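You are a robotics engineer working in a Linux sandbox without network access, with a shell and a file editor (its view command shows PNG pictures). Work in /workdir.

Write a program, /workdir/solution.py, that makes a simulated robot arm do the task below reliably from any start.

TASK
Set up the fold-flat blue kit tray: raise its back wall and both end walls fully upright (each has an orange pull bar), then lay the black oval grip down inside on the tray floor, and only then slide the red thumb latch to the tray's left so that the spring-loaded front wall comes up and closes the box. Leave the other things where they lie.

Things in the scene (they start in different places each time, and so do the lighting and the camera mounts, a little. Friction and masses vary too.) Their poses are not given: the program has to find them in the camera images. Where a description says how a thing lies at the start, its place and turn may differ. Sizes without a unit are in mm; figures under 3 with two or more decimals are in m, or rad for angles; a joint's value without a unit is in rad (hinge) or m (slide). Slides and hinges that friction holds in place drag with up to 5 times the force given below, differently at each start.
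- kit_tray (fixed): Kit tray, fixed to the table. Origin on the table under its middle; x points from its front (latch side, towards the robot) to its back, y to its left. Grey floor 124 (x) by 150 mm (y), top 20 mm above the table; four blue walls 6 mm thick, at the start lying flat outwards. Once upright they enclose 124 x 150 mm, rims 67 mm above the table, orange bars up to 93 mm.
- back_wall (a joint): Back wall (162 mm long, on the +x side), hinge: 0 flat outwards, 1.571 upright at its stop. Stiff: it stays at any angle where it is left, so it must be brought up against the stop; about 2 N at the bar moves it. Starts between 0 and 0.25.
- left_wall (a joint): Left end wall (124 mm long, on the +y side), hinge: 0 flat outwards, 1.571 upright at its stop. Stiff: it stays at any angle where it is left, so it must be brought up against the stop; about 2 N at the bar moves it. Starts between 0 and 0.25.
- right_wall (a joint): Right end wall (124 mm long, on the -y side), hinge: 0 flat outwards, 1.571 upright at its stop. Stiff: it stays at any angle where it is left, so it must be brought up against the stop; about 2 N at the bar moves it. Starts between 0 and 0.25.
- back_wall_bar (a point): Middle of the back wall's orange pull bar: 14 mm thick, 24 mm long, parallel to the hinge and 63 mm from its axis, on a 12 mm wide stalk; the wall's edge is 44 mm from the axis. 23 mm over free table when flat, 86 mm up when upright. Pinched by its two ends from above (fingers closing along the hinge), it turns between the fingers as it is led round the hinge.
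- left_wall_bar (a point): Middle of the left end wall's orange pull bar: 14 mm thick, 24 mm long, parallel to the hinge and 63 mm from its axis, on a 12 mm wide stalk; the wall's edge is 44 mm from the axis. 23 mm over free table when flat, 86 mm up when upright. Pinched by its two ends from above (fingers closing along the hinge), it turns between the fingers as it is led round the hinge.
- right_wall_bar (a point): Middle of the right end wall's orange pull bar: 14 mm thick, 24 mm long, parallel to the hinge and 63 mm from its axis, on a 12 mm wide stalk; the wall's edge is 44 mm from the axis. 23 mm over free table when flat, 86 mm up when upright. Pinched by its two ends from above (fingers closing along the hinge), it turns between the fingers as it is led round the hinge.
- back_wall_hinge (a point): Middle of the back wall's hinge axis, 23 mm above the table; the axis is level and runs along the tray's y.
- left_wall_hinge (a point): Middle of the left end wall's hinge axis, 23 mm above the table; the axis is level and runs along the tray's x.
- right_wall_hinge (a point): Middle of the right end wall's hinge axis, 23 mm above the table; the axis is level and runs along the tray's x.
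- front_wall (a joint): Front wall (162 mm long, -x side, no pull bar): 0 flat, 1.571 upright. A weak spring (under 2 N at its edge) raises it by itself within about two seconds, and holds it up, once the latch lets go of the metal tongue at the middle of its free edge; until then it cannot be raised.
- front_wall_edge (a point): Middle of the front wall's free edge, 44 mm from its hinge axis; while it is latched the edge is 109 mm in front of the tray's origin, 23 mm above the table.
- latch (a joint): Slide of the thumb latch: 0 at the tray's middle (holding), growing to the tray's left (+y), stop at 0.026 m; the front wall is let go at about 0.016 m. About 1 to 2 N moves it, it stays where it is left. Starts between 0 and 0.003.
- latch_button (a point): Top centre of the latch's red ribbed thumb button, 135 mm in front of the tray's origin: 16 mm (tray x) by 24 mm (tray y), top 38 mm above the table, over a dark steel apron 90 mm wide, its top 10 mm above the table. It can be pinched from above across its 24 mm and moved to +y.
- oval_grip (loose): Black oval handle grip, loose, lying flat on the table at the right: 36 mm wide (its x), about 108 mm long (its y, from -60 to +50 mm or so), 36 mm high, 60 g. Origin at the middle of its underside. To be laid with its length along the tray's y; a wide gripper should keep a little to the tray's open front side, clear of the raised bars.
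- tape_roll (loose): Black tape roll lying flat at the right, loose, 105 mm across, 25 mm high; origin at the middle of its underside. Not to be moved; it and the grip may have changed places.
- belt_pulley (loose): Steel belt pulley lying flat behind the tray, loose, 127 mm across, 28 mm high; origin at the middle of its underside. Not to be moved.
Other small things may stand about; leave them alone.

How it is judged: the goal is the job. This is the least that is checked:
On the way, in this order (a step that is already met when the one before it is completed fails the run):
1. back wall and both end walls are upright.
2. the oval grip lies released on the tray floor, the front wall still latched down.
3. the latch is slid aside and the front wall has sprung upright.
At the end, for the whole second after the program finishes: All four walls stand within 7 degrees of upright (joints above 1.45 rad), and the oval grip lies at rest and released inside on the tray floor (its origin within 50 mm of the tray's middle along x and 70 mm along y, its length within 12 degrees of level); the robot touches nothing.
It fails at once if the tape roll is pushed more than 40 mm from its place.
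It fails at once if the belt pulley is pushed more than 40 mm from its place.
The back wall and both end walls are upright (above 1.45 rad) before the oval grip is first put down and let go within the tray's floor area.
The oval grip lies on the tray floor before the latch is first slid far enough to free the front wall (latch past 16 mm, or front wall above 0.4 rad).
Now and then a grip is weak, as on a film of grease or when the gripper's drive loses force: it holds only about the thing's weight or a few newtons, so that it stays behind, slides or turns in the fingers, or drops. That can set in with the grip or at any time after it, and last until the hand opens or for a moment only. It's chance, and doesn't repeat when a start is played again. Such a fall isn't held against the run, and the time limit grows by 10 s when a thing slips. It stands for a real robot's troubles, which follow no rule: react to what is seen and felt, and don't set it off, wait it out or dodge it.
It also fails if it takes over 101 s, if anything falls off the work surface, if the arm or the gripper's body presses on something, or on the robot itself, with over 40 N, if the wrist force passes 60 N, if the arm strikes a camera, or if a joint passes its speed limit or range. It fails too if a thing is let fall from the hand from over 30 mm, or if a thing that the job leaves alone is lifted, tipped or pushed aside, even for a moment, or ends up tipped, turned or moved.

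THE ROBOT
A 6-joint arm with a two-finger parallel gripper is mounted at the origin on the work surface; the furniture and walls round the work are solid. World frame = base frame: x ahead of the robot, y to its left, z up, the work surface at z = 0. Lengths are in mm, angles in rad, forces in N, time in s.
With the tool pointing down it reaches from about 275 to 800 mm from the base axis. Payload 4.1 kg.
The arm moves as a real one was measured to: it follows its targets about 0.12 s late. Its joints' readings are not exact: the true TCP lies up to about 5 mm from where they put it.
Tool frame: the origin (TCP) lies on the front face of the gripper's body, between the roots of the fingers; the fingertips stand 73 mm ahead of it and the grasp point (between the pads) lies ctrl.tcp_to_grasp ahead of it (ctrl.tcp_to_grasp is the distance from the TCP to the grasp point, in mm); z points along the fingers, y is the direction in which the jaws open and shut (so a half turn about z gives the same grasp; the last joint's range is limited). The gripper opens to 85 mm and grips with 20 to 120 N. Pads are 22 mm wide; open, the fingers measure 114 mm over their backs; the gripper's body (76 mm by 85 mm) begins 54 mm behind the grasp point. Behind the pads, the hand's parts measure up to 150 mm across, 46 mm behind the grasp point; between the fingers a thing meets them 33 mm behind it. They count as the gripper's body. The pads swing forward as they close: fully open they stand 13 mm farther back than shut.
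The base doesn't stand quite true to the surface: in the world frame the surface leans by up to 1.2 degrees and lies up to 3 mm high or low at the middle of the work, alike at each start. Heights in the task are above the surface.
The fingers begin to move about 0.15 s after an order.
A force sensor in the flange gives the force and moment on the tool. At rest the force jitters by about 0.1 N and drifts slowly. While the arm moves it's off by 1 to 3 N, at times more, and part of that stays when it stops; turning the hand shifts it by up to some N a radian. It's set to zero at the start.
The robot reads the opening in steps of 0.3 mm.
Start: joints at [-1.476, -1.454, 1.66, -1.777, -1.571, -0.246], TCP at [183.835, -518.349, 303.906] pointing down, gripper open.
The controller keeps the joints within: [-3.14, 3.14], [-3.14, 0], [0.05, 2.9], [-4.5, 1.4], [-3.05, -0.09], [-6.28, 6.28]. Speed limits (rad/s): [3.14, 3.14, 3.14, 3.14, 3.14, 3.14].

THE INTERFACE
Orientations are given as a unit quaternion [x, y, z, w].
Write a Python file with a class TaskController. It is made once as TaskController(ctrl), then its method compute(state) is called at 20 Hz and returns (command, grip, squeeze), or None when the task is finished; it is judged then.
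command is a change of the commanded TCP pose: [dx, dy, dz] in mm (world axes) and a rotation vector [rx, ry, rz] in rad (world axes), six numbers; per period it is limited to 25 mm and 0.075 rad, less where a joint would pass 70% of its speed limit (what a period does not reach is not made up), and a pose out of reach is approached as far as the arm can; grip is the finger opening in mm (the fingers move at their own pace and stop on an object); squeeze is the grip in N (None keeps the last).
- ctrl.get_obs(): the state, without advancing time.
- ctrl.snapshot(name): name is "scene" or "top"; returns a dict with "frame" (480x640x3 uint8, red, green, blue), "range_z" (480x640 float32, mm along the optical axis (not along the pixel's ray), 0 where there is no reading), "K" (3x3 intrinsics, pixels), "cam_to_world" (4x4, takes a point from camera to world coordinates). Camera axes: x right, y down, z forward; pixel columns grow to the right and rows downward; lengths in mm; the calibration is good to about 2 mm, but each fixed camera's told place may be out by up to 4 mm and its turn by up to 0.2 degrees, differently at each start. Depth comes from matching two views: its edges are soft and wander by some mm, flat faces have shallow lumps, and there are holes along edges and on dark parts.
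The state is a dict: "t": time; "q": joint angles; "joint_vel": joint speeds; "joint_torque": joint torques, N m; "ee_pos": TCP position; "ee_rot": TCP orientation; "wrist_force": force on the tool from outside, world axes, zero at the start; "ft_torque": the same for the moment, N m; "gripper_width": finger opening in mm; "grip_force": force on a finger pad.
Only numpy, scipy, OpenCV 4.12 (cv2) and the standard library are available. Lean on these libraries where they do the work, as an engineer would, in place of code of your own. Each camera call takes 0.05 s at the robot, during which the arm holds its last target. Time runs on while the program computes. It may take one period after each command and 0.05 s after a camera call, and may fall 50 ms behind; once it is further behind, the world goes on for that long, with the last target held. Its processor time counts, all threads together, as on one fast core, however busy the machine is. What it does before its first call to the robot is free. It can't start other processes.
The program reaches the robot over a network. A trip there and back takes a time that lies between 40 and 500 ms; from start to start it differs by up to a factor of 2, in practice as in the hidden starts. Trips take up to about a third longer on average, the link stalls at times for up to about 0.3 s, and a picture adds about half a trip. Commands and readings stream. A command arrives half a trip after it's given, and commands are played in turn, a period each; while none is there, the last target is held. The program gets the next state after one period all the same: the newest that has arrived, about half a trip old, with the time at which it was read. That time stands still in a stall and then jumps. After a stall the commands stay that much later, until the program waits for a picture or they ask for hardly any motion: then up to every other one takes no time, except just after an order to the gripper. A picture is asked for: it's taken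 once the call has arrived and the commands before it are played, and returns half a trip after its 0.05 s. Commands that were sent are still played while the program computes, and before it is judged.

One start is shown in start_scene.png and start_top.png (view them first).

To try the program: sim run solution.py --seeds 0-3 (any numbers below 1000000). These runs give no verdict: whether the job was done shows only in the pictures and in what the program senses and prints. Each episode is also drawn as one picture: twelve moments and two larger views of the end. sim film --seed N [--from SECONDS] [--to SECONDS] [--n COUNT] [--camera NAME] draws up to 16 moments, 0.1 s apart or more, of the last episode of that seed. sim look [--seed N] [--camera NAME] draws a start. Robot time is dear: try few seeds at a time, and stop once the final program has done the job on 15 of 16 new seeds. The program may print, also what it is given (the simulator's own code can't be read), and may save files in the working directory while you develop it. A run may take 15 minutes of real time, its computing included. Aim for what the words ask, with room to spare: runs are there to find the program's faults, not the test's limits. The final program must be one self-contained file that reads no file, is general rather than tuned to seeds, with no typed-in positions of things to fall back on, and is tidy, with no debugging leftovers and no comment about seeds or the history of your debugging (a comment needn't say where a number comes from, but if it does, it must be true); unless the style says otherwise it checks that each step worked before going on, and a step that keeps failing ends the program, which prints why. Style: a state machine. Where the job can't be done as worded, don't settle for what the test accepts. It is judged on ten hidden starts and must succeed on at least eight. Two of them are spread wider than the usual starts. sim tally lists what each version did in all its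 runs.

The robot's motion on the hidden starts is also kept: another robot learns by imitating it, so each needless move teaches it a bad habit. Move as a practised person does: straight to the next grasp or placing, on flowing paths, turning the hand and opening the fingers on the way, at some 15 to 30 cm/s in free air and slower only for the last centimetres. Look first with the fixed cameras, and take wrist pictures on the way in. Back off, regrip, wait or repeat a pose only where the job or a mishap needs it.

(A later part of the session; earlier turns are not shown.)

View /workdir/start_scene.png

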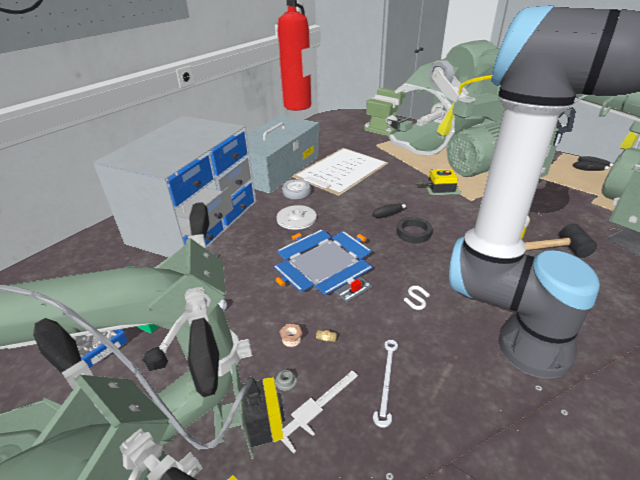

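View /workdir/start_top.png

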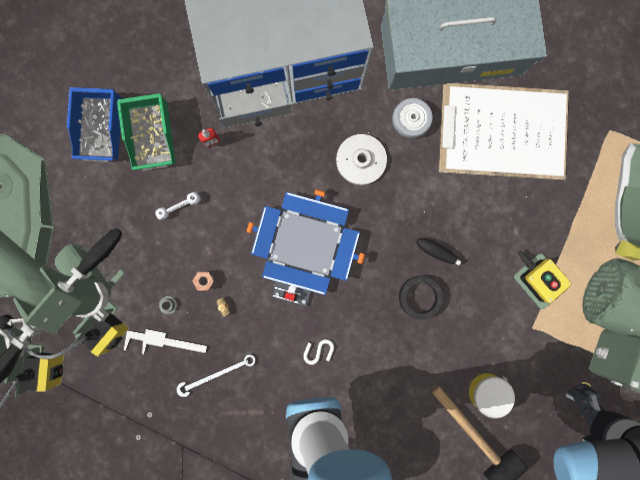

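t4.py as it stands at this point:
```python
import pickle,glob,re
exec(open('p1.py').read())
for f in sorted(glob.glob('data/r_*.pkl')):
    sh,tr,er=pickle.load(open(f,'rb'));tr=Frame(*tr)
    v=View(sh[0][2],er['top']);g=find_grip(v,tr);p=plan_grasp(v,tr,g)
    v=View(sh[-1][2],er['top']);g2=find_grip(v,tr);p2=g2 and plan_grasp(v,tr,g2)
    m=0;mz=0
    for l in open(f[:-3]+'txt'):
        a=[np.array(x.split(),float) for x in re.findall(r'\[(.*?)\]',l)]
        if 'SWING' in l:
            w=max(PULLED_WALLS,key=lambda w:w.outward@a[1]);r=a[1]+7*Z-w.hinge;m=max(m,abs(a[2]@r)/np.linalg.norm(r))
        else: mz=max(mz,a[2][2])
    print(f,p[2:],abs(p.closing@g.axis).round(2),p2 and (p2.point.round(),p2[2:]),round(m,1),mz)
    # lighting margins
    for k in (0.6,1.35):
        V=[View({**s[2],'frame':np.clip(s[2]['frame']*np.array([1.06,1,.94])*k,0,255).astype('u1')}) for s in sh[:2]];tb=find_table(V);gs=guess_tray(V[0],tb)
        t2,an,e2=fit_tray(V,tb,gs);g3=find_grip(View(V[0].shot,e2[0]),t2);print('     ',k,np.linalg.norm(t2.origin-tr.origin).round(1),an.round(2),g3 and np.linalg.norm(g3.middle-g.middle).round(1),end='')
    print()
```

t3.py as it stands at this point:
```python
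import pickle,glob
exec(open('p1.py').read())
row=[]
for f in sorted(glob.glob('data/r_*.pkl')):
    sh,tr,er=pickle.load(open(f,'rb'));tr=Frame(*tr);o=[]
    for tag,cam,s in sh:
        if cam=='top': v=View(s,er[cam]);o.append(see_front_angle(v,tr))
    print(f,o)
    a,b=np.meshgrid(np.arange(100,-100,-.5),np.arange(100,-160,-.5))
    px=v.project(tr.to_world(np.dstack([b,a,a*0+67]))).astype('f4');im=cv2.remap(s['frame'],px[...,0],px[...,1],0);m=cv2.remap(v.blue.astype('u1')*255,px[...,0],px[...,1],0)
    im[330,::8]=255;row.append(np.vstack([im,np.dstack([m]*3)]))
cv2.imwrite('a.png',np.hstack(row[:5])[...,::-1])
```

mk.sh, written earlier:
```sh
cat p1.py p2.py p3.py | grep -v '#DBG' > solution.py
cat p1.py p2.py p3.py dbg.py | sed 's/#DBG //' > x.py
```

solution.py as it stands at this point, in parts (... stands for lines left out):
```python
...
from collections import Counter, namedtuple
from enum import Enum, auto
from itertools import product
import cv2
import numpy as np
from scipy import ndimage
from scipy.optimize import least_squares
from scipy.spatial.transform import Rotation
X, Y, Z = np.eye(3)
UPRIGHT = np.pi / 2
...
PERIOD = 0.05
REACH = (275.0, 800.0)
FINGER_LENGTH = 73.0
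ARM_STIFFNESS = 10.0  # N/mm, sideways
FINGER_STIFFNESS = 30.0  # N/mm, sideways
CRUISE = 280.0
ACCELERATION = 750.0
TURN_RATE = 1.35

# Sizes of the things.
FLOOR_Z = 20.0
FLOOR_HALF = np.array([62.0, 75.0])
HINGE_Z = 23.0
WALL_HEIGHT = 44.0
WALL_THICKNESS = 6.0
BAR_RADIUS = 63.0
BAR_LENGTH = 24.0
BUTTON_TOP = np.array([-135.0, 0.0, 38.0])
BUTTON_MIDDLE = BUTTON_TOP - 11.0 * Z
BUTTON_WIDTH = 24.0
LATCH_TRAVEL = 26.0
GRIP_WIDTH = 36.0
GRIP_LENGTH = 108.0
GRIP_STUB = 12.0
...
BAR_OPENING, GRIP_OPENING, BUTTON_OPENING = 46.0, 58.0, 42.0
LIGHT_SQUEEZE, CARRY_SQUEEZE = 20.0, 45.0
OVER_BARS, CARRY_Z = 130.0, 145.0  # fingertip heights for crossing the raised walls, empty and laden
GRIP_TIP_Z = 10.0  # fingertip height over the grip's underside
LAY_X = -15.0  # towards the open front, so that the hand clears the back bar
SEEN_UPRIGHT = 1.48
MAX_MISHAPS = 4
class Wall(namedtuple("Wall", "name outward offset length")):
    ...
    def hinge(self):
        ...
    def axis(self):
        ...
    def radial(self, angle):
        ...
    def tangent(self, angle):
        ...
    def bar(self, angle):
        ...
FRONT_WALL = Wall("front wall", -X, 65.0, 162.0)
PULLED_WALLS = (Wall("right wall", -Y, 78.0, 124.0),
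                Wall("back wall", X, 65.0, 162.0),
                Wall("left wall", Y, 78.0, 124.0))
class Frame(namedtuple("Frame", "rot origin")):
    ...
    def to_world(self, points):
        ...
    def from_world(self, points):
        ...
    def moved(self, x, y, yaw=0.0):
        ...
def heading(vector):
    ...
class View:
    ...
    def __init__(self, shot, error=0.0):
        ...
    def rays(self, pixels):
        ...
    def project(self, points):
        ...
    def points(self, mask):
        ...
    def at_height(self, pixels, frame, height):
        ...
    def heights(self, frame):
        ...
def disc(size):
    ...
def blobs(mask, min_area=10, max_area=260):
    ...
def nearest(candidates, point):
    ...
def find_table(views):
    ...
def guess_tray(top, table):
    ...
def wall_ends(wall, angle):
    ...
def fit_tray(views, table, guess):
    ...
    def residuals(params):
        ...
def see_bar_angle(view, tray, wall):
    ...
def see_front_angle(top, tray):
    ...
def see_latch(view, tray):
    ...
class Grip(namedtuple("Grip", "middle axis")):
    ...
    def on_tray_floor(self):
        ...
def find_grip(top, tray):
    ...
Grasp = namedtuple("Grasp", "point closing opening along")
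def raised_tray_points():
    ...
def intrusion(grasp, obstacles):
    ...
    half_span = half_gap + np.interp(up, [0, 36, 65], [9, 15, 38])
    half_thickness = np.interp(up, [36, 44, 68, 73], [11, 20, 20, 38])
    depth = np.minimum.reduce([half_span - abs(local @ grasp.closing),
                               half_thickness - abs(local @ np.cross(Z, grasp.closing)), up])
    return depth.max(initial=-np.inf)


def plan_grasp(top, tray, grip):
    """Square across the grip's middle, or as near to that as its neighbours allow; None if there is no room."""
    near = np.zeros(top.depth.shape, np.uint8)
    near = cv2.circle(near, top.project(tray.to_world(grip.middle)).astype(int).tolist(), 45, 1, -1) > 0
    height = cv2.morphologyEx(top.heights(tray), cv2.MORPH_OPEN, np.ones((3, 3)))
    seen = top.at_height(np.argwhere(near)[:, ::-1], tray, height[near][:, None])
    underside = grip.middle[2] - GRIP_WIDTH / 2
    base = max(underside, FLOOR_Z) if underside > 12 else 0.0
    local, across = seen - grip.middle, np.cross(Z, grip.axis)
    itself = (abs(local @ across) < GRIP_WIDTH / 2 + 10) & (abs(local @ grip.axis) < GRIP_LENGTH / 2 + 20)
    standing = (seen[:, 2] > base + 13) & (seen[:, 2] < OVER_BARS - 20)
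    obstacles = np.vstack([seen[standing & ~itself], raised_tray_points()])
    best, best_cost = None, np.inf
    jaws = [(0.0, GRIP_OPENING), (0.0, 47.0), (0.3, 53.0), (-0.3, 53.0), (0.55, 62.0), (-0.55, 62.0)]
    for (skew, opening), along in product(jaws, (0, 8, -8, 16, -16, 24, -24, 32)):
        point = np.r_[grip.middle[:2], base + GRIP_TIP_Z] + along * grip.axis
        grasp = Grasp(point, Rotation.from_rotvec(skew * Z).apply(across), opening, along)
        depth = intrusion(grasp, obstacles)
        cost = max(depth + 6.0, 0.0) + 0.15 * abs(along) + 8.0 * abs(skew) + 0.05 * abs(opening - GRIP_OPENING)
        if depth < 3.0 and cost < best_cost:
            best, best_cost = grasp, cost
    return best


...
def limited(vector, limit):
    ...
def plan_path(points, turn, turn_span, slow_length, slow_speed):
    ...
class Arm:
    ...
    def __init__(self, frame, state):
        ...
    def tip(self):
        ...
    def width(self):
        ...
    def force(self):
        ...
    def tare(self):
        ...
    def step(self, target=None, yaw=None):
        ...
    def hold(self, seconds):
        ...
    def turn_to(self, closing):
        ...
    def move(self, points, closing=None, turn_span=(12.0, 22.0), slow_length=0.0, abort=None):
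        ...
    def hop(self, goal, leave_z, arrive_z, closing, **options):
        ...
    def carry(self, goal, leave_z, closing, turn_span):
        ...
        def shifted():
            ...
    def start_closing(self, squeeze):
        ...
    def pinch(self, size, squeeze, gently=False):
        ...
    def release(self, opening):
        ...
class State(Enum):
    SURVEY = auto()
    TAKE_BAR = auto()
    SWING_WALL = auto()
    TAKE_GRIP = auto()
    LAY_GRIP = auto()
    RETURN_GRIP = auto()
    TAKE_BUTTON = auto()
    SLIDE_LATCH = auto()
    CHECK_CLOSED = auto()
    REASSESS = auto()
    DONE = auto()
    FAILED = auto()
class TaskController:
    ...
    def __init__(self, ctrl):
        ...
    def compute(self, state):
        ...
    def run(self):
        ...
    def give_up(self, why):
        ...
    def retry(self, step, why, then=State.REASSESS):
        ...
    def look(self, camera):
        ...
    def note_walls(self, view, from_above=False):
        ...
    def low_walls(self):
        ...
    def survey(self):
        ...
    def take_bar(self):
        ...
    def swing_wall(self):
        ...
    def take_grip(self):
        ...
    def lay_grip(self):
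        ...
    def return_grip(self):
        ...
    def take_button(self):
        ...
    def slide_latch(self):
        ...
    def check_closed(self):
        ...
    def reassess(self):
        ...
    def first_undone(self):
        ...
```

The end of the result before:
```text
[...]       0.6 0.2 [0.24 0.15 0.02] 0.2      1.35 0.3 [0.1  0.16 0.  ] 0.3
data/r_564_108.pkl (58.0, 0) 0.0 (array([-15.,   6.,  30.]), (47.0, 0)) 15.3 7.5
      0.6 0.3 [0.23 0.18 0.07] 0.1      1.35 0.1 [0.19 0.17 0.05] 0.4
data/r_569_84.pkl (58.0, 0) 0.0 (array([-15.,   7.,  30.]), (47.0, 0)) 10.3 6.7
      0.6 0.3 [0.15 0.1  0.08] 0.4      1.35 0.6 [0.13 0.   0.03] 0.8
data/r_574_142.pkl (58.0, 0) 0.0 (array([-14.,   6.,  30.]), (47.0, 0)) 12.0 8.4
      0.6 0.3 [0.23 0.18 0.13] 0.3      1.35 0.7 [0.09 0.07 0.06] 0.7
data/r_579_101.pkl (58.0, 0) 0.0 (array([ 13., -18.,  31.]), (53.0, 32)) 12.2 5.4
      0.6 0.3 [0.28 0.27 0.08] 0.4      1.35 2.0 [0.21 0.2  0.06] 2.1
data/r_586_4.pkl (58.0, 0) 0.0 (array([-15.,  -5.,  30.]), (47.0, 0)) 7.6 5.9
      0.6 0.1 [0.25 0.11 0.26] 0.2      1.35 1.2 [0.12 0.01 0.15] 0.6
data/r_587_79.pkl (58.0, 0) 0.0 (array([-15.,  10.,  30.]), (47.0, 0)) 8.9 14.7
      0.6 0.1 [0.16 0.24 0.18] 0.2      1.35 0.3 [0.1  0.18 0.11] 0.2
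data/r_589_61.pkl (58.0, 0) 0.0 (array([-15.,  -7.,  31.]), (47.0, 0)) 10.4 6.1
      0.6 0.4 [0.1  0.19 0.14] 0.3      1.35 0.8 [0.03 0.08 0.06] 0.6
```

```bash
cd /workdir; python3 - <<'E'
import re,numpy as np
L=open('data/r_587_79.txt').read().split('\n')
z=[float(re.findall(r'\[(.*?)\]',l)[2].split()[2]) if 'SWING' not in l else 0 for l in L]
i=int(np.argmax(z));print('\n'.join(' '.join(l.split()) for l in L[i-6:i+6]))
E
sed -i 's/(hue > 6) & (hue < 23)/(hue > 6) \& (hue < 32)/; s/(hue > 98)/(hue > 94)/' p1.py; python3 t4.py | grep -v data; python3 t3.py | sed 's/np.float64//g' | awk '{print $1,$NF}'
```

```text
19.27 TAKE_GRIP tgt[-273. -399.6 11. ] tip[-273. -399.4 31.2] F[0.3 2.4 0.6] 2 o58.0 w57.9 g0.0 q-0.4
19.32 TAKE_GRIP tgt[-273. -399.6 10. ] tip[-273. -399.5 26.8] F[0.7 3.1 0.7] 3 o58.0 w57.9 g0.0 q-0.4
19.38 TAKE_GRIP tgt[-273. -399.6 10. ] tip[-273. -399.5 22.4] F[0. 0. 0.] 0 o0.0 w57.9 g0.0 q-0.4
19.43 TAKE_GRIP tgt[-273. -399.6 10. ] tip[-273. -399.6 18.8] F[-0. 0.6 0.3] 1 o0.0 w57.9 g0.0 q-0.4
19.71 TAKE_GRIP tgt[-273. -399.6 10. ] tip[-273. -399.6 10.1] F[-0.3 0.8 0.1] 1 o0.0 w51.1 g0.0 q-0.4
19.76 TAKE_GRIP tgt[-273. -399.6 10. ] tip[-273. -399.6 10. ] F[0.1 0.4 0.6] 1 o0.0 w43.7 g0.0 q-0.4
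19.81 TAKE_GRIP tgt[-273. -399.6 10. ] tip[-273. -399.6 10. ] F[ 0.7 5.3 14.7] 16 o0.0 w36.2 g15.9 q-0.4
19.85 TAKE_GRIP tgt[-273. -399.6 10. ] tip[-272.9 -399.9 10.3] F[-0.2 0. 2.2] 2 o0.0 w35.6 g44.9 q-0.4
19.90 LAY_GRIP tgt[-273. -399.6 10.9] tip[-272.9 -399.8 10.3] F[0.3 0.2 3.3] 3 o0.0 w35.6 g45.0 q-0.4
19.96 LAY_GRIP tgt[-273. -399.6 13.7] tip[-272.9 -399.8 10.2] F[0.1 0.4 3.2] 3 o0.0 w35.6 g45.0 q-0.4
20.01 LAY_GRIP tgt[-273. -399.6 18.2] tip[-272.9 -399.8 10.2] F[1. 0.3 1.1] 2 o0.0 w35.0 g54.7 q-0.4
20.06 LAY_GRIP tgt[-273. -399.6 24.6] tip[-272.9 -399.8 10.2] F[ 0.5 -0. 2.2] 2 o0.0 w35.0 g55.2 q-0.4
      0.6 0.1 [0.25 0.16 0.14] 0.2      1.35 0.0 [0.23 0.14 0.13] 0.1
      0.6 0.2 [0.18 0.25 0.13] 0.3      1.35 0.1 [0.18 0.25 0.13] 0.3
      0.6 0.2 [0.27 0.16 0.13] 0.2      1.35 0.2 [0.25 0.14 0.12] 0.1
      0.6 0.1 [0.12 0.06 0.1 ] 0.4      1.35 0.2 [0.12 0.06 0.1 ] 0.2
      0.6 0.2 [0.24 0.15 0.02] 0.2      1.35 0.3 [0.24 0.14 0.02] 0.3
      0.6 0.3 [0.23 0.18 0.07] 0.1      1.35 0.0 [0.21 0.17 0.06] 0.4
      0.6 0.3 [0.15 0.1  0.08] 0.4      1.35 0.2 [0.15 0.1  0.07] 0.5
      0.6 0.3 [0.23 0.18 0.13] 0.3      1.35 0.2 [0.22 0.17 0.12] 0.3
      0.6 0.3 [0.28 0.27 0.08] 0.4      1.35 0.4 [0.25 0.24 0.06] 0.8
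      0.6 0.1 [0.25 0.11 0.26] 0.2      1.35 0.3 [0.23 0.1  0.24] 0.3
      0.6 0.2 [0.16 0.25 0.19] 0.1      1.35 0.2 [0.15 0.22 0.18] 0.3
      0.6 0.4 [0.1  0.19 0.14] 0.3      1.35 0.3 [0.09 0.18 0.13] 0.2
data/r_513_202.pkl (1.547960062741193)]
data/r_546_148.pkl (0.9314757327128967)]
data/r_546_35.pkl (1.5533187611895296)]
data/r_555_170.pkl (1.5534069332159106)]
data/r_556_-66.pkl (1.5477094057352971)]
data/r_564_108.pkl (1.5571595704314507)]
data/r_569_84.pkl (1.513635044140944)]
data/r_574_142.pkl (1.5596513763388944)]
data/r_579_101.pkl (1.5340626110554163)]
data/r_586_4.pkl (1.5171105130345395)]
data/r_587_79.pkl (1.558309083874784)]
data/r_589_61.pkl (1.5601307406940004)]
```

```bash
cd /workdir; sh mk.sh; cat x.py med.py > y.py; sim run y.py --seeds 2-5 | grep -v -e swing -e TAKE_B -e SLIDE -e CHECK -e cand -e drawn| cut -c1-150; sed -n '/^class Arm/,$p' solution.py; awk 'length>120' solution.py; python3 -m pyflakes solution.py
```

```text
seed 2: ran (34.43 s)
  peaks (forces smoothed over 0.04 s; joint_speed as a share of its limit): {'wrist_N': 24.53, 'joint_speed': 0.45}
  printed:
    [  9.1  148.4   -0.24   3.9   -3.07  -0.     0.17   0.26   0.13] 0.09
       grasp Grasp(point=array([ 163.44, -364.11,   10.  ]), closing=array([ 0.55, -0.83,  0.  ]), opening=58.0, along=0) 0.0
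    {} 190
    18.9 LAY_GRIP [ 3.6 -5.4  0. ] {'right wall': 1.59, 'back wall': 1.56, 'left wall': 1.57}
    Trying again, oval grip: it slipped from the fingers.
    21.0 REASSESS [ 3.6 -5.4  0. ] {'right wall': 1.59, 'back wall': 1.56, 'left wall': 1.57}
       grasp Grasp(point=array([ -67.64, -157.62,   10.  ]), closing=array([-0.23,  0.97,  0.  ]), opening=58.0, along=0) 0.0
    23.4 TAKE_GRIP [ 3.6 -5.4  0. ] {'right wall': 1.59, 'back wall': 1.57, 'left wall': 1.57}
    26.0 LAY_GRIP [ 3.6 -5.4  0. ] {'right wall': 1.59, 'back wall': 1.56, 'left wall': 1.57}
       in tray Grip(middle=array([-14.4 ,  -9.66,  36.31]), axis=array([-0.06,  1.  ,  0.  ]))
       front 1.4886256187624867
    Done: right wall 1.58, back wall 1.57, left wall 1.56, front wall 1.49 rad; grip at (-15, -9) mm.
    data/r_546_148
seed 3: ran (35.79 s)
  peaks (forces smoothed over 0.04 s; joint_speed as a share of its limit): {'wrist_N': 28.48, 'joint_speed': 0.5}
  printed:
    [ 36.9  142.68   0.05  -1.33  -1.78   0.     0.21   0.17   0.13] 0.13
       grasp Grasp(point=array([ -12.49, -384.9 ,   10.  ]), closing=array([-0.52, -0.85,  0.  ]), opening=58.0, along=0) 0.0
    {} 130
    20.2 LAY_GRIP [ 1.1 -0.1  0. ] {'right wall': 1.56, 'back wall': 1.57, 'left wall': 1.58}
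    Trying again, oval grip: it slipped from the fingers.
    22.4 REASSESS [ 1.1 -0.1  0. ] {'right wall': 1.56, 'back wall': 1.57, 'left wall': 1.58}
       grasp Grasp(point=array([ -99.15, -161.78,   10.  ]), closing=array([-0.18,  0.98,  0.  ]), opening=58.0, along=0) 0.0
    24.6 TAKE_GRIP [ 1.1 -0.1  0. ] {'right wall': 1.56, 'back wall': 1.57, 'left wall': 1.58}
    27.2 LAY_GRIP [ 1.1 -0.1  0. ] {'right wall': 1.56, 'back wall': 1.57, 'left wall': 1.58}
       in tray Grip(middle=array([-14.11,  -7.3 ,  35.3 ]), axis=array([0., 1., 0.]))
       front 1.5596513763388944
    Done: right wall 1.58, back wall 1.56, left wall 1.57, front wall 1.56 rad; grip at (-14, -6) mm.
    data/r_574_142
seed 4: ran (34.7 s)
  peaks (forces smoothed over 0.04 s; joint_speed as a share of its limit): {'wrist_N': 23.81, 'joint_speed': 0.46}
  printed:
    [ 9.35 35.03 -0.25 -2.26  0.81 -0.    0.25  0.15  0.11] 0.08
       grasp Grasp(point=array([ 168.62, -342.97,   10.  ]), closing=array([-0.5 , -0.87,  0.  ]), opening=58.0, along=0) 0.0
    {} 80
    19.6 LAY_GRIP [ 3.9 -1.3  0. ] {'right wall': 1.58, 'back wall': 1.56, 'left wall': 1.57}
    Trying again, oval grip: it slipped from the fingers.
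    22.0 REASSESS [ 3.9 -1.3  0. ] {'right wall': 1.58, 'back wall': 1.56, 'left wall': 1.57}
       grasp Grasp(point=array([-14.85, -14.89,  30.  ]), closing=array([-0.68, -0.74,  0.  ]), opening=58.0, along=0) 0.0
    24.3 TAKE_GRIP [ 3.9 -1.3  0. ] {'right wall': 1.58, 'back wall': 1.56, 'left wall': 1.57}
    26.5 LAY_GRIP [ 3.9 -1.3  0. ] {'right wall': 1.58, 'back wall': 1.56, 'left wall': 1.57}
       in tray Grip(middle=array([-14.93,  -5.59,  37.56]), axis=array([-0.01,  1.  ,  0.  ]))
       front 1.5564110218881222
    Done: right wall 1.58, back wall 1.57, left wall 1.57, front wall 1.56 rad; grip at (-15, -6) mm.
    data/r_546_35
seed 5: ran (34.58 s)
  peaks (forces smoothed over 0.04 s; joint_speed as a share of its limit): {'wrist_N': 25.92, 'joint_speed': 0.58}
  printed:
    [ 41.97 101.82  -0.13  -3.13   0.49  -0.     0.25   0.24   0.05] 0.12
       grasp Grasp(point=array([-103.63, -472.47,   10.  ]), closing=array([0., 1., 0.]), opening=58.0, along=0) 0.0
    {} 30
    19.6 LAY_GRIP [-0.7 -1.4  0. ] {'right wall': 1.57, 'back wall': 1.56, 'left wall': 1.58}
    Trying again, oval grip: it slipped from the fingers.
    22.4 REASSESS [-0.7 -1.4  0. ] {'right wall': 1.57, 'back wall': 1.56, 'left wall': 1.58}
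       grasp Grasp(point=array([ 10.41, -13.4 ,  30.  ]), closing=array([ 0.78, -0.63,  0.  ]), opening=53.0, along=32) 7.449999999999999
    24.6 TAKE_GRIP [-0.7 -1.4  0. ] {'right wall': 1.57, 'back wall': 1.56, 'left wall': 1.59}
    26.7 LAY_GRIP [-0.7 -1.4  0. ] {'right wall': 1.57, 'back wall': 1.56, 'left wall': 1.59}
       in tray Grip(middle=array([-23.89,   5.48,  36.07]), axis=array([ 0.28, -0.96, -0.  ]))
       front 1.5331941178065158
    Done: right wall 1.57, back wall 1.57, left wall 1.57, front wall 1.53 rad; grip at (-24, 6) mm.
    data/r_579_101
4 run
class Arm:
    """The hand, pointing down at the table, commanded and sensed in the tray frame.

    `target` is the commanded point between the fingertips and `yaw` the heading along which the
    fingers close. The moves are generators that yield one robot command a period.
    """

    def __init__(self, frame, state):
        self.frame, self.state = frame, state
        self.sent_pos, self.sent_rot = np.array(state["ee_pos"]), Rotation.from_quat(state["ee_rot"])
        self.target = self.tip
        self.yaw = heading(self.sent_rot.apply(Y) @ frame.rot)
        self.opening, self.squeeze = 85.0, 20.0
        self.force_zero = np.zeros(3)

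    @property
    def tip(self):
        ahead = Rotation.from_quat(self.state["ee_rot"]).apply(FINGER_LENGTH * Z)
        return self.frame.from_world(self.state["ee_pos"] + ahead)

    @property
    def width(self):
        return self.state["gripper_width"]

    @property
    def force(self):
        return (self.state["wrist_force"] - self.force_zero) @ self.frame.rot

    def tare(self):
        self.force_zero = np.array(self.state["wrist_force"])

    def step(self, target=None, yaw=None):
        """The command that takes the hand to a nearby pose, or holds it."""
        self.target = self.target if target is None else np.array(target)
        self.yaw = self.yaw if yaw is None else yaw
        closing = np.array([np.cos(self.yaw), np.sin(self.yaw), 0.0])
        rot = Rotation.from_matrix(self.frame.rot @ np.column_stack([np.cross(Z, closing), closing, -Z]))
        shift = limited(self.frame.to_world(self.target + FINGER_LENGTH * Z) - self.sent_pos, 24.0)
        turn = limited((rot * self.sent_rot.inv()).as_rotvec(), 0.074)
        self.sent_pos, self.sent_rot = self.sent_pos + shift, Rotation.from_rotvec(turn) * self.sent_rot
        return np.r_[shift, turn], self.opening, self.squeeze

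    def hold(self, seconds):
        for _ in range(round(seconds / PERIOD)):
            yield self.step()

    def turn_to(self, closing):
        """A short turn after which the fingers close along the given line, without winding up the wrist."""
        turns = (heading(closing) - self.yaw) % np.pi - np.array([0.0, np.pi])
        wound = abs(self.state["q"][5] - turns)
        return turns[np.argmin(abs(turns) + 0.05 * wound + 10.0 * (wound > 4.6))]

    def move(self, points, closing=None, turn_span=(12.0, 22.0), slow_length=0.0, abort=None):
        """Flow through the points. Returns False if the hand meets something or `abort()` says so."""
        start = self.yaw
        turn = 0.0 if closing is None else self.turn_to(closing)
        for pose in plan_path([self.target, *points], turn, turn_span, slow_length, 70.0):
            sinking = pose[2] < self.target[2] - 0.1
            if sinking and self.force[2] > 20.0:
                yield self.step(self.tip + 2.0 * Z)
                return False
            if abort is not None and abort():
                return False
            yield self.step(pose[:3], start + pose[3])
        return True

    def hop(self, goal, leave_z, arrive_z, closing, **options):
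        """Rise to `leave_z`, cross to above the goal at `arrive_z` and come straight down, in one curve."""
        rise = [np.r_[self.target[:2], leave_z]] if self.target[2] < leave_z - 8 else []
        points = [*rise, np.r_[goal[:2], arrive_z], goal]
        if np.linalg.norm((goal - self.target)[:2]) < 6.0 and abs(self.turn_to(closing)) < 0.05:
            points = [goal]
        return (yield from self.move(points, closing, **options))

    def carry(self, goal, leave_z, closing, turn_span):
        """Hop with a thing in the fingers, breaking off if it shifts. Returns whether it is still held."""
        def shifted():
            return abs(self.width - held) > 3.0 or (firm and self.state["grip_force"] < 0.1)

        for _ in range(4):
            held, firm = self.width, self.state["grip_force"] > 0.1
            yield from self.hop(goal, leave_z, CARRY_Z, closing, turn_span=turn_span, slow_length=30.0,
                                abort=shifted)
            if not shifted():
                return True
            # Undo any descent that is still under way, or the fingers would land on the fallen thing.
            yield self.step(np.r_[self.target[:2], max(self.target[2], self.tip[2] - 15.0)])
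            for _ in range(12):
                before = self.width
                yield from self.hold(0.35)
                if self.width < 9.0 or abs(self.width - before) < 0.5:
                    break
            if self.width < 9.0:
                return False
        return True

    def start_closing(self, squeeze):
        """The command that begins a pinch, so that a picture can be taken while the fingers travel."""
        self.tare()
        self.opening, self.squeeze = 0.0, squeeze
        return self.step()

    def pinch(self, size, squeeze, gently=False):
        """Close on a thing `size` across, giving way if it is off centre. Returns whether it is held.

        Closing gently leaves time to give way before the second finger lands.
        """
        closing = np.array([np.cos(self.yaw), np.sin(self.yaw), 0.0])
        centre, self.squeeze = self.target @ closing, squeeze
        last_width, last_change = self.width, self.state["t"]
        if self.opening > 0:
            self.tare()
        for _ in range(60):
            self.opening = self.opening - 1.6 if gently and self.opening > size else 0.0
            push = self.force @ closing
            if abs(push) > 4.5:
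                gap = max(self.width - size, 0.0) / 2
                centre = self.tip @ closing + np.sign(push) * gap + push / FINGER_STIFFNESS
            yield self.step(self.target + closing * np.clip(centre - self.target @ closing, -2.5, 2.5))
            if abs(self.width - last_width) > 0.7:
                last_width, last_change = self.width, self.state["t"]
            elif self.opening == 0 and self.width < 1.25 * size and self.state["t"] > last_change + 0.09:
                break
        return abs(self.width - size) < 0.25 * size

    def release(self, opening):
        """Open, and wait until the fingers have begun to part."""
        self.opening, parted = opening, min(self.width + 1.5, opening - 1.5)
        for _ in range(30):
            if self.width > parted:
                break
            yield self.step()


# ------------------------------------------------------------------------------- state machine

class State(Enum):
    SURVEY = auto()
    TAKE_BAR = auto()
    SWING_WALL = auto()
    TAKE_GRIP = auto()
    LAY_GRIP = auto()
    RETURN_GRIP = auto()
    TAKE_BUTTON = auto()
    SLIDE_LATCH = auto()
    CHECK_CLOSED = auto()
    REASSESS = auto()
    DONE = auto()
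    FAILED = auto()


class TaskController:
    """Each state is the generator method of that name: it yields commands and returns the next state."""

    def __init__(self, ctrl):
        self.ctrl = ctrl
        self.arm = self.tray = self.wall = self.grip = self.grasp = None
        self.camera_error = {"top": 0.0, "scene": 0.0}
        self.angles = {}  # by wall name; None while unknown
        self.latch = None
        self.shift = np.zeros(3)  # where the fingers feel the tray, relative to where it was seen
        self.felt_axes = set()
        self.mishaps = Counter()
        self.detour = False  # the hand is off its usual route and must keep above the bars
        self.commands = self.run()

    def compute(self, state):
        if self.arm is not None:
            self.arm.state = state
        return next(self.commands, None)

    def run(self):
        state = State.SURVEY
        while state not in (State.DONE, State.FAILED):
            state = yield from getattr(self, state.name.lower())()

    def give_up(self, why):
        print(f"Stopped: {why}.")
        return State.FAILED

    def retry(self, step, why, then=State.REASSESS):
        self.mishaps[step] += 1
        if self.mishaps[step] > MAX_MISHAPS:
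            return self.give_up(f"{step} keeps failing: {why}")
        print(f"Trying again, {step}: {why}.")
        self.detour = True
        return then

    def look(self, camera):
        return View(self.ctrl.snapshot(camera), self.camera_error[camera])

    def note_walls(self, view, from_above=False):
        """Update the angles of the walls whose bars are in view."""
        for wall in PULLED_WALLS:
            angle = see_bar_angle(view, self.tray, wall)
            if angle is not None:
                # From above a low wall can be told to be low, but not how low.
                self.angles[wall.name] = None if from_above and angle < 0.7 else angle

    def low_walls(self):
        return [wall for wall in PULLED_WALLS if (self.angles[wall.name] or 0.0) < SEEN_UPRIGHT]

    def survey(self):
        for _ in range(3):
            views = self.look("top"), self.look("scene")
            table = find_table(views)
            guess = guess_tray(views[0], table)
            if guess is not None:
                break
        else:
            return self.give_up("the tray is not in view")
        self.tray, angles, errors = fit_tray(views, table, guess)
        self.camera_error = dict(zip(("top", "scene"), errors))
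        self.angles = {wall.name: angle for wall, angle in zip(PULLED_WALLS, angles)}
        top = View(views[0].shot, errors[0])
        self.grip, self.latch = find_grip(top, self.tray), see_latch(top, self.tray) or 0.0
        self.grasp = self.grip and plan_grasp(top, self.tray, self.grip)
        self.arm = Arm(self.tray, self.ctrl.get_obs())
        self.arm.opening = BAR_OPENING
        yield self.arm.step()
        return State.TAKE_BAR

    def take_bar(self):
        arm = self.arm
        wall = self.wall = self.low_walls()[0]
        # The bar is taken near the pads' inner lower corner, which keeps them clear of the wall's edge.
        margin = 3.0 if self.felt_axes else 4.0
        goal = wall.bar(self.angles[wall.name]) + self.shift + margin * wall.outward - 7.0 * Z
        heights = (OVER_BARS, OVER_BARS) if self.detour else (115.0, goal[2] + 55.0)
        arm.opening, self.detour = BAR_OPENING, False
        if not (yield from arm.hop(goal, *heights, wall.axis, slow_length=15.0)):
            return self.retry(wall.name, "the hand met something on its way to the bar")
        unfelt = np.argmax(abs(wall.axis)) not in self.felt_axes
        if not (yield from arm.pinch(BAR_LENGTH, LIGHT_SQUEEZE, gently=unfelt)):
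            return self.retry(wall.name, "the fingers missed the bar")
        return State.SWING_WALL

    def swing_wall(self):
        """Lead the bar round the hinge, giving way across the arc, until the stop is felt."""
        arm, wall = self.arm, self.wall
        start, self.angles[wall.name] = self.angles[wall.name], None
        offset = arm.target - wall.bar(start)
        sweep = UPRIGHT + 0.06 - start  # the fingers flex by some 4 mm before the stop is felt
        count = int(np.ceil((0.35 + 0.6 * sweep) / PERIOD))
        ease = 1 - np.cos(np.linspace(0, 0.96 * np.pi, count + 1)[1:])
        swing = start + sweep * ease / ease[-1]
        angle, drags, places, at_stop = start, [], [], False
        for tick in range(count + 40):
            spoke = arm.tip - offset - wall.hinge
            reached = np.arctan2(spoke[2], spoke @ wall.outward)
            resistance = -arm.force @ wall.tangent(reached)
            if max(start + 0.1, 0.9) < reached < UPRIGHT - 0.04:
                drags.append(resistance)
                places.append(arm.tip)
            drag = np.median(drags) if drags else 14.0
            at_stop = reached > UPRIGHT - 0.04 and resistance > drag + 7.0
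            radial = wall.radial(reached)
            slipped = not at_stop and (abs(arm.width - BAR_LENGTH) > 4.0 or abs(arm.force @ radial) > 22.0)
            if at_stop or slipped or reached > UPRIGHT + 0.16 or resistance > 35.0:
                break
            if tick < count:
                angle = swing[tick]
            else:  # creep, never so far ahead of the hand that it would press hard on the stop
                lead = (drag + 22.0) / ARM_STIFFNESS / BAR_RADIUS
                angle = np.clip(reached + lead, angle, angle + 0.009)
            offset += radial * np.clip(0.012 * arm.force @ radial, -0.4, 0.4)
            offset += wall.axis * 0.12 * ((arm.tip - arm.target) @ wall.axis)
            yield arm.step(wall.bar(angle) + offset)
        arm.target = arm.tip if at_stop else arm.target
        yield from arm.release(BAR_OPENING)
        if not at_stop:
            return self.retry(wall.name, "the bar slipped" if slipped else "the stop was not felt")
        if places:
            axis = np.argmax(abs(wall.axis))
            self.shift[axis] = np.median(places, axis=0)[axis]
            self.felt_axes.add(axis)
        self.angles[wall.name] = UPRIGHT
        if self.low_walls():
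            return State.TAKE_BAR
        return State.REASSESS if self.grasp is None else State.TAKE_GRIP

    def take_grip(self):
        arm, grasp = self.arm, self.grasp
        arm.opening, self.detour = grasp.opening, False
        beside_tray = np.linalg.norm(grasp.point[:2]) < 190.0
        arrive_z, turned_by = (CARRY_Z, 100.0) if beside_tray else (OVER_BARS - 15.0, 40.0)
        if not (yield from arm.hop(grasp.point + self.shift, OVER_BARS, arrive_z, grasp.closing,
                                   turn_span=(20.0, turned_by), slow_length=18.0)):
            return self.retry("oval grip", "the hand met something on its way to it")
        yield arm.start_closing(CARRY_SQUEEZE)
        self.note_walls(self.look("scene"))
        if self.low_walls():
            return self.retry(self.low_walls()[0].name, "it is seen not to be upright")
        if not (yield from arm.pinch(GRIP_WIDTH, CARRY_SQUEEZE)):
            return self.retry("oval grip", "the fingers missed it")
        return State.LAY_GRIP

    def lay_grip(self):
        arm, grasp = self.arm, self.grasp
        stub_side = np.sign(Rotation.from_rotvec(arm.turn_to(X) * Z).apply(self.grip.axis)[1])
        goal = self.shift + [LAY_X, stub_side * (grasp.along - GRIP_STUB / 2), FLOOR_Z + GRIP_TIP_Z + 1.0]
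        beside_tray = np.linalg.norm(grasp.point[:2]) < 190.0
        leave_z, turn_span = (CARRY_Z + 25.0, (100.0, 90.0)) if beside_tray else (OVER_BARS, (40.0, 220.0))
        self.grip = None
        if not (yield from arm.carry(goal, leave_z, X, turn_span)):
            self.grasp = None
            return self.retry("oval grip", "it slipped from the fingers")
        if arm.target[2] > goal[2] + 18.0:
            return self.retry("oval grip", "it caught on the way into the tray", State.RETURN_GRIP)
        self.grasp = None
        yield from arm.hold(0.1)
        yield from arm.release(GRIP_WIDTH + 14.0)
        return State.TAKE_BUTTON

    def return_grip(self):
        """Put a badly held grip back where it lay, to be taken afresh."""
        grasp, self.grasp = self.grasp, None
        yield from self.arm.carry(grasp.point + self.shift + 2.0 * Z, CARRY_Z + 25.0, grasp.closing,
                                  turn_span=(60.0, 60.0))
        return State.REASSESS

    def take_button(self):
        arm = self.arm
        # The pads keep to the button's front, out of the way of the wall's tongue.
        goal = BUTTON_TOP + self.shift + np.array([-4.0, self.latch, -11.0])
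        height = OVER_BARS if self.detour else 95.0
        if not (yield from arm.hop(goal, height, height - 10.0, Y, turn_span=(32.0, 16.0), slow_length=14.0)):
            return self.retry("latch", "the hand met something on its way to the button")
        yield arm.start_closing(LIGHT_SQUEEZE)
        top = self.look("top")
        self.note_walls(top, from_above=True)
        if self.low_walls():
            return self.retry(self.low_walls()[0].name, "it is seen not to be upright")
        grip = find_grip(top, self.tray) or self.grip
        if grip is None or not grip.on_tray_floor:
            return self.retry("oval grip", "it is not seen lying on the tray floor")
        if not (yield from arm.pinch(BUTTON_WIDTH, LIGHT_SQUEEZE)):
            return self.retry("latch", "the fingers missed the button")
        return State.SLIDE_LATCH

    def slide_latch(self):
        arm = self.arm
        end = arm.target + Y * (LATCH_TRAVEL - 1.0 + self.shift[1] - arm.target[1])
        yield from arm.move([end], slow_length=LATCH_TRAVEL, abort=lambda: arm.force[1] < -30.0)
        yield from arm.hold(0.1)
        yield from arm.release(BUTTON_OPENING)
        yield from arm.move([arm.target + 45.0 * Z, arm.target + 85.0 * Z - 25.0 * X])
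        return State.CHECK_CLOSED

    def check_closed(self):
        """Watch the front wall come up, then look the whole box over."""
        deadline = self.arm.state["t"] + 3.0
        while True:
            yield from self.arm.hold(0.15)
            top = self.look("top")
            angle = see_front_angle(top, self.tray)
            if angle is not None and angle > SEEN_UPRIGHT:
                break
            if self.arm.state["t"] > deadline:
                return self.retry("latch", "the front wall has not come up")
        self.note_walls(top, from_above=True)
        if self.low_walls():
            return self.retry(self.low_walls()[0].name, "it is seen not to be upright")
        grip = find_grip(top, self.tray)
        if grip is None or not grip.on_tray_floor:
            return self.give_up("the box is closed, but the grip is not seen on its floor")
        walls = ", ".join(f"{name} {value:.2f}" for name, value in self.angles.items())
        print(f"Done: {walls}, front wall {angle:.2f} rad; grip at ({grip.middle[0]:.0f}, {grip.middle[1]:.0f}) mm.")
        return State.DONE

    def reassess(self):
        """After a mishap: let go, lift the hand, look, and carry on with the first thing that is undone."""
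        arm = self.arm
        yield from arm.release(max(BAR_OPENING, arm.opening, min(arm.width + 12.0, GRIP_OPENING)))
        lifted, state = np.r_[arm.target[:2], max(arm.target[2], OVER_BARS)], None
        if self.low_walls():
            yield from arm.move([lifted])
            state = yield from self.first_undone()
        if state is None:  # draw back towards the base, out of the top camera's way
            distance = np.linalg.norm(self.tray.origin)
            back = self.tray.from_world(self.tray.origin * max(REACH[0] + 40.0, distance - 230.0) / distance)
            yield from arm.move([lifted, np.r_[back[:2], CARRY_Z + 20.0]])
            state = yield from self.first_undone()
        return state or self.give_up("the next thing to take is not in view, or there is no room to grasp it")

    def first_undone(self):
        """The state to go on with according to fresh pictures, or None if they do not show enough."""
        yield from self.arm.hold(0.1)
        top, scene = self.look("top"), self.look("scene")
        self.note_walls(top, from_above=True)
        self.note_walls(scene)
        if self.low_walls():
            return None if None in self.angles.values() else State.TAKE_BAR
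        self.grip = find_grip(top, self.tray)
        for _ in range(12):  # a dropped grip may still be rolling
            if self.grip is None:
                return None
            yield from self.arm.hold(0.1)
            top = self.look("top")
            before, self.grip = self.grip, find_grip(top, self.tray)
            if self.grip is not None and np.linalg.norm((self.grip.middle - before.middle)[:2]) < 3.0:
                break
        else:
            return None
        if not self.grip.on_tray_floor or abs(self.grip.axis[0]) > 0.3:
            self.grasp = plan_grasp(top, self.tray, self.grip)
            if self.grasp is not None:
                return State.TAKE_GRIP
            if not self.grip.on_tray_floor:
                return None
            print("The grip lies askew on the tray floor, with no room to grasp and straighten it.")
        for view in (top, scene):
            self.latch = see_latch(view, self.tray)
            if self.latch is not None:
                return State.TAKE_BUTTON
        return None
```

```bash
cd /workdir; python3 - <<'E'
s=open('p1.py').read()
s=s.replace("def plan_grasp(top, tray, grip):","def plan_grasp(top, tray, grip):").replace("24, -24, 32))","24, -24))")
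s=s.replace("    best, best_cost = None, np.inf\n    jaws","    # A grip that only needs straightening is not worth a cramped grasp.\n    best, best_cost = None, 6.0 if grip.on_tray_floor else np.inf\n    jaws")
s=s.replace("TURN_RATE = 1.35","TURN_RATE = 1.3")
open('p1.py','w').write(s)
s=open('p3.py').read()
s=s.replace("""mm.")
        return State.DONE""","""mm.")
        yield from self.arm.hold(0.2)  # the front wall may still be on its last few degrees
        return State.DONE""")
open('p3.py','w').write(s)
s=open('p2.py').read()
s=s.replace("self.opening, self.squeeze = 85.0, 20.0","self.opening, self.squeeze = self.width, LIGHT_SQUEEZE")
open('p2.py','w').write(s)
E
sh mk.sh; sim run solution.py --seeds 1000-1007
```

```text
seed 1000: ran (29.92 s)
  peaks (forces smoothed over 0.04 s; joint_speed as a share of its limit): {'wrist_N': 25.21, 'joint_speed': 0.44}
  printed:
    Done: right wall 1.57, back wall 1.57, left wall 1.56, front wall 1.55 rad; grip at (-15, -8) mm.
seed 1001: ran (31.26 s)
  peaks (forces smoothed over 0.04 s; joint_speed as a share of its limit): {'wrist_N': 31.24, 'joint_speed': 0.46}
  printed:
    Done: right wall 1.57, back wall 1.56, left wall 1.57, front wall 1.56 rad; grip at (-16, 6) mm.
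seed 1002: ran (29.04 s)
  peaks (forces smoothed over 0.04 s; joint_speed as a share of its limit): {'wrist_N': 25.22, 'joint_speed': 0.47}
  printed:
    Done: right wall 1.57, back wall 1.56, left wall 1.56, front wall 1.55 rad; grip at (-15, 7) mm.
seed 1003: ran (29.41 s)
  peaks (forces smoothed over 0.04 s; joint_speed as a share of its limit): {'wrist_N': 27.0, 'joint_speed': 0.5}
  printed:
    Done: right wall 1.57, back wall 1.57, left wall 1.57, front wall 1.55 rad; grip at (-14, 8) mm.
seed 1004: ran (27.91 s)
  peaks (forces smoothed over 0.04 s; joint_speed as a share of its limit): {'wrist_N': 38.72, 'joint_speed': 0.46}
  printed:
    Done: right wall 1.57, back wall 1.57, left wall 1.57, front wall 1.56 rad; grip at (-14, 6) mm.
seed 1005: ran (28.09 s)
  peaks (forces smoothed over 0.04 s; joint_speed as a share of its limit): {'wrist_N': 28.66, 'joint_speed': 0.46}
  printed:
    Done: right wall 1.57, back wall 1.56, left wall 1.58, front wall 1.56 rad; grip at (-16, 3) mm.
seed 1006: ran (29.31 s, 0.05 s of it while the program computed)
  peaks (forces smoothed over 0.04 s; joint_speed as a share of its limit): {'wrist_N': 29.16, 'joint_speed': 0.42}
  printed:
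    Done: right wall 1.57, back wall 1.57, left wall 1.56, front wall 1.54 rad; grip at (-14, -11) mm.
seed 1007: ran (27.97 s)
  peaks (forces smoothed over 0.04 s; joint_speed as a share of its limit): {'wrist_N': 25.66, 'joint_speed': 0.41}
  printed:
    Done: right wall 1.56, back wall 1.57, left wall 1.57, front wall 1.56 rad; grip at (-15, 8) mm.
seed 1000 drawn, picture: /workdir/pics/film_47_1000.png
seed 1001 drawn, picture: /workdir/pics/film_47_1001.png
seed 1002 drawn, picture: /workdir/pics/film_47_1002.png
seed 1003 drawn, picture: /workdir/pics/film_47_1003.png
seed 1004 drawn, picture: /workdir/pics/film_47_1004.png
seed 1005 drawn, picture: /workdir/pics/film_47_1005.png
seed 1006 drawn, picture: /workdir/pics/film_47_1006.png
seed 1007 drawn, picture: /workdir/pics/film_47_1007.png
8 run
```

```bash
cd /workdir; sim run solution.py --seeds 1008-1015 | grep -v drawn; python3 - <<'E'
import cv2,glob,numpy as np
I=[cv2.imread(glob.glob(f'pics/film_*_{s}.png')[0])[675+80:675+370,110:590] for s in range(1000,1016)]
cv2.imwrite('a.png',np.vstack([np.hstack(I[k:k+4]) for k in range(0,16,4)]))
E
sim tally
```

View /workdir/a.png

```text
seed 1008: ran (29.07 s, 0.06 s of it while the program computed)
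  peaks (forces smoothed over 0.04 s; joint_speed as a share of its limit): {'wrist_N': 27.66, 'joint_speed': 0.46}
  printed:
    Done: right wall 1.58, back wall 1.57, left wall 1.57, front wall 1.53 rad; grip at (-14, 5) mm.
seed 1009: ran (28.6 s, 0.05 s of it while the program computed)
  peaks (forces smoothed over 0.04 s; joint_speed as a share of its limit): {'wrist_N': 25.59, 'joint_speed': 0.6}
  printed:
    Done: right wall 1.57, back wall 1.57, left wall 1.56, front wall 1.54 rad; grip at (-15, -5) mm.
seed 1010: ran (29.15 s, 0.05 s of it while the program computed)
  peaks (forces smoothed over 0.04 s; joint_speed as a share of its limit): {'wrist_N': 27.16, 'joint_speed': 0.55}
  printed:
    Done: right wall 1.58, back wall 1.57, left wall 1.56, front wall 1.55 rad; grip at (-15, 7) mm.
seed 1011: ran (29.37 s)
  peaks (forces smoothed over 0.04 s; joint_speed as a share of its limit): {'wrist_N': 25.79, 'joint_speed': 0.44}
  printed:
    Done: right wall 1.57, back wall 1.58, left wall 1.56, front wall 1.54 rad; grip at (-15, 8) mm.
seed 1012: ran (28.4 s, 0.11 s of it while the program computed)
  peaks (forces smoothed over 0.04 s; joint_speed as a share of its limit): {'wrist_N': 25.96, 'joint_speed': 0.57}
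  printed:
    Done: right wall 1.58, back wall 1.57, left wall 1.57, front wall 1.57 rad; grip at (-15, -5) mm.
seed 1013: ran (27.73 s)
  peaks (forces smoothed over 0.04 s; joint_speed as a share of its limit): {'wrist_N': 25.98, 'joint_speed': 0.46}
  printed:
    Done: right wall 1.57, back wall 1.56, left wall 1.57, front wall 1.56 rad; grip at (-15, -4) mm.
seed 1014: ran (29.52 s, 0.05 s of it while the program computed)
  peaks (forces smoothed over 0.04 s; joint_speed as a share of its limit): {'wrist_N': 23.64, 'joint_speed': 0.46}
  printed:
    Done: right wall 1.57, back wall 1.57, left wall 1.56, front wall 1.54 rad; grip at (-15, 8) mm.
seed 1015: ran (31.15 s)
  peaks (forces smoothed over 0.04 s; joint_speed as a share of its limit): {'wrist_N': 33.62, 'joint_speed': 0.44}
  printed:
    Done: right wall 1.57, back wall 1.57, left wall 1.57, front wall 1.54 rad; grip at (-15, 2) mm.
8 run
version 1, grab.py: 8 runs, on seeds 0-7; peak wrist force 0 N, highest fall 0 mm, largest shift of a thing to be left alone 0 mm
version 2, x.py: 3 runs, on seeds 0-2; peak wrist force 46 N, highest fall 0 mm, largest shift of a thing to be left alone 0 mm
version 3, x.py: 4 runs, on seeds 0-3; peak wrist force 27 N, highest fall 0 mm, largest shift of a thing to be left alone 0 mm
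version 4, x.py: 8 runs, on seeds 4-11; peak wrist force 33 N, highest fall 0 mm, largest shift of a thing to be left alone 0 mm
version 5, y.py: 6 runs, on seeds 0-5; peak wrist force 70 N, highest fall 93 mm, largest shift of a thing to be left alone 0 mm
version 6, y.py: 6 runs, on seeds 2-7; peak wrist force 28 N, highest fall 96 mm, largest shift of a thing to be left alone 0 mm
version 7, y.py: 4 runs, on seeds 2-5; peak wrist force 28 N, highest fall 69 mm, largest shift of a thing to be left alone 0 mm
version 8, solution.py as it stands: 16 runs, on seeds 1000-1015; peak wrist force 39 N, highest fall 0 mm, largest shift of a thing to be left alone 0 mm
```

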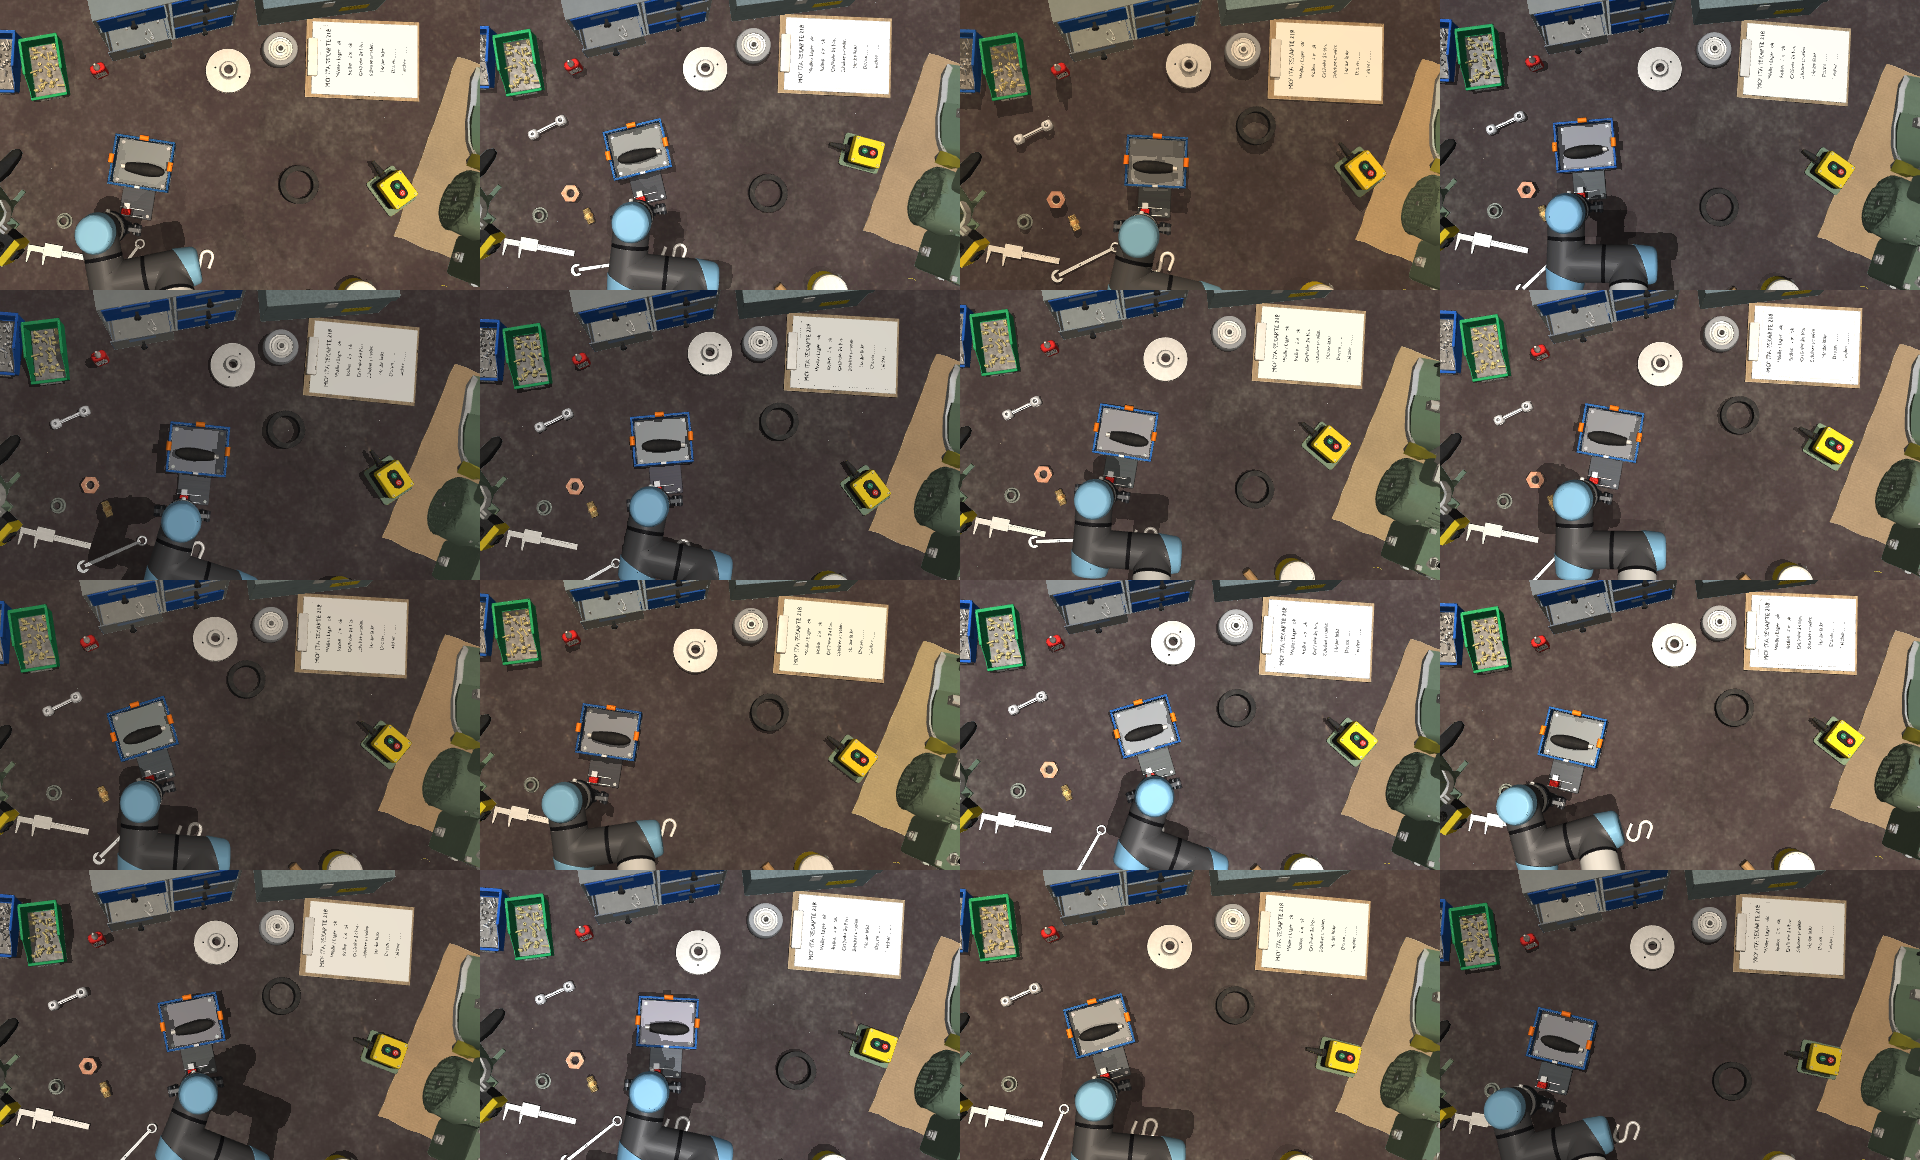

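```bash
cd /workdir; grep -n -i -E 'dbg|seed|pickle|open\(' solution.py; wc -l solution.py; mkdir -p dev; mv p[123].py t*.py v.py x.py y.py e1.py dbg.py med.py grab.py mk.sh a.png b.png data dev/; ls
```

```text
832 solution.py
dev
pics
solution.py
start_scene.png
start_top.png
```

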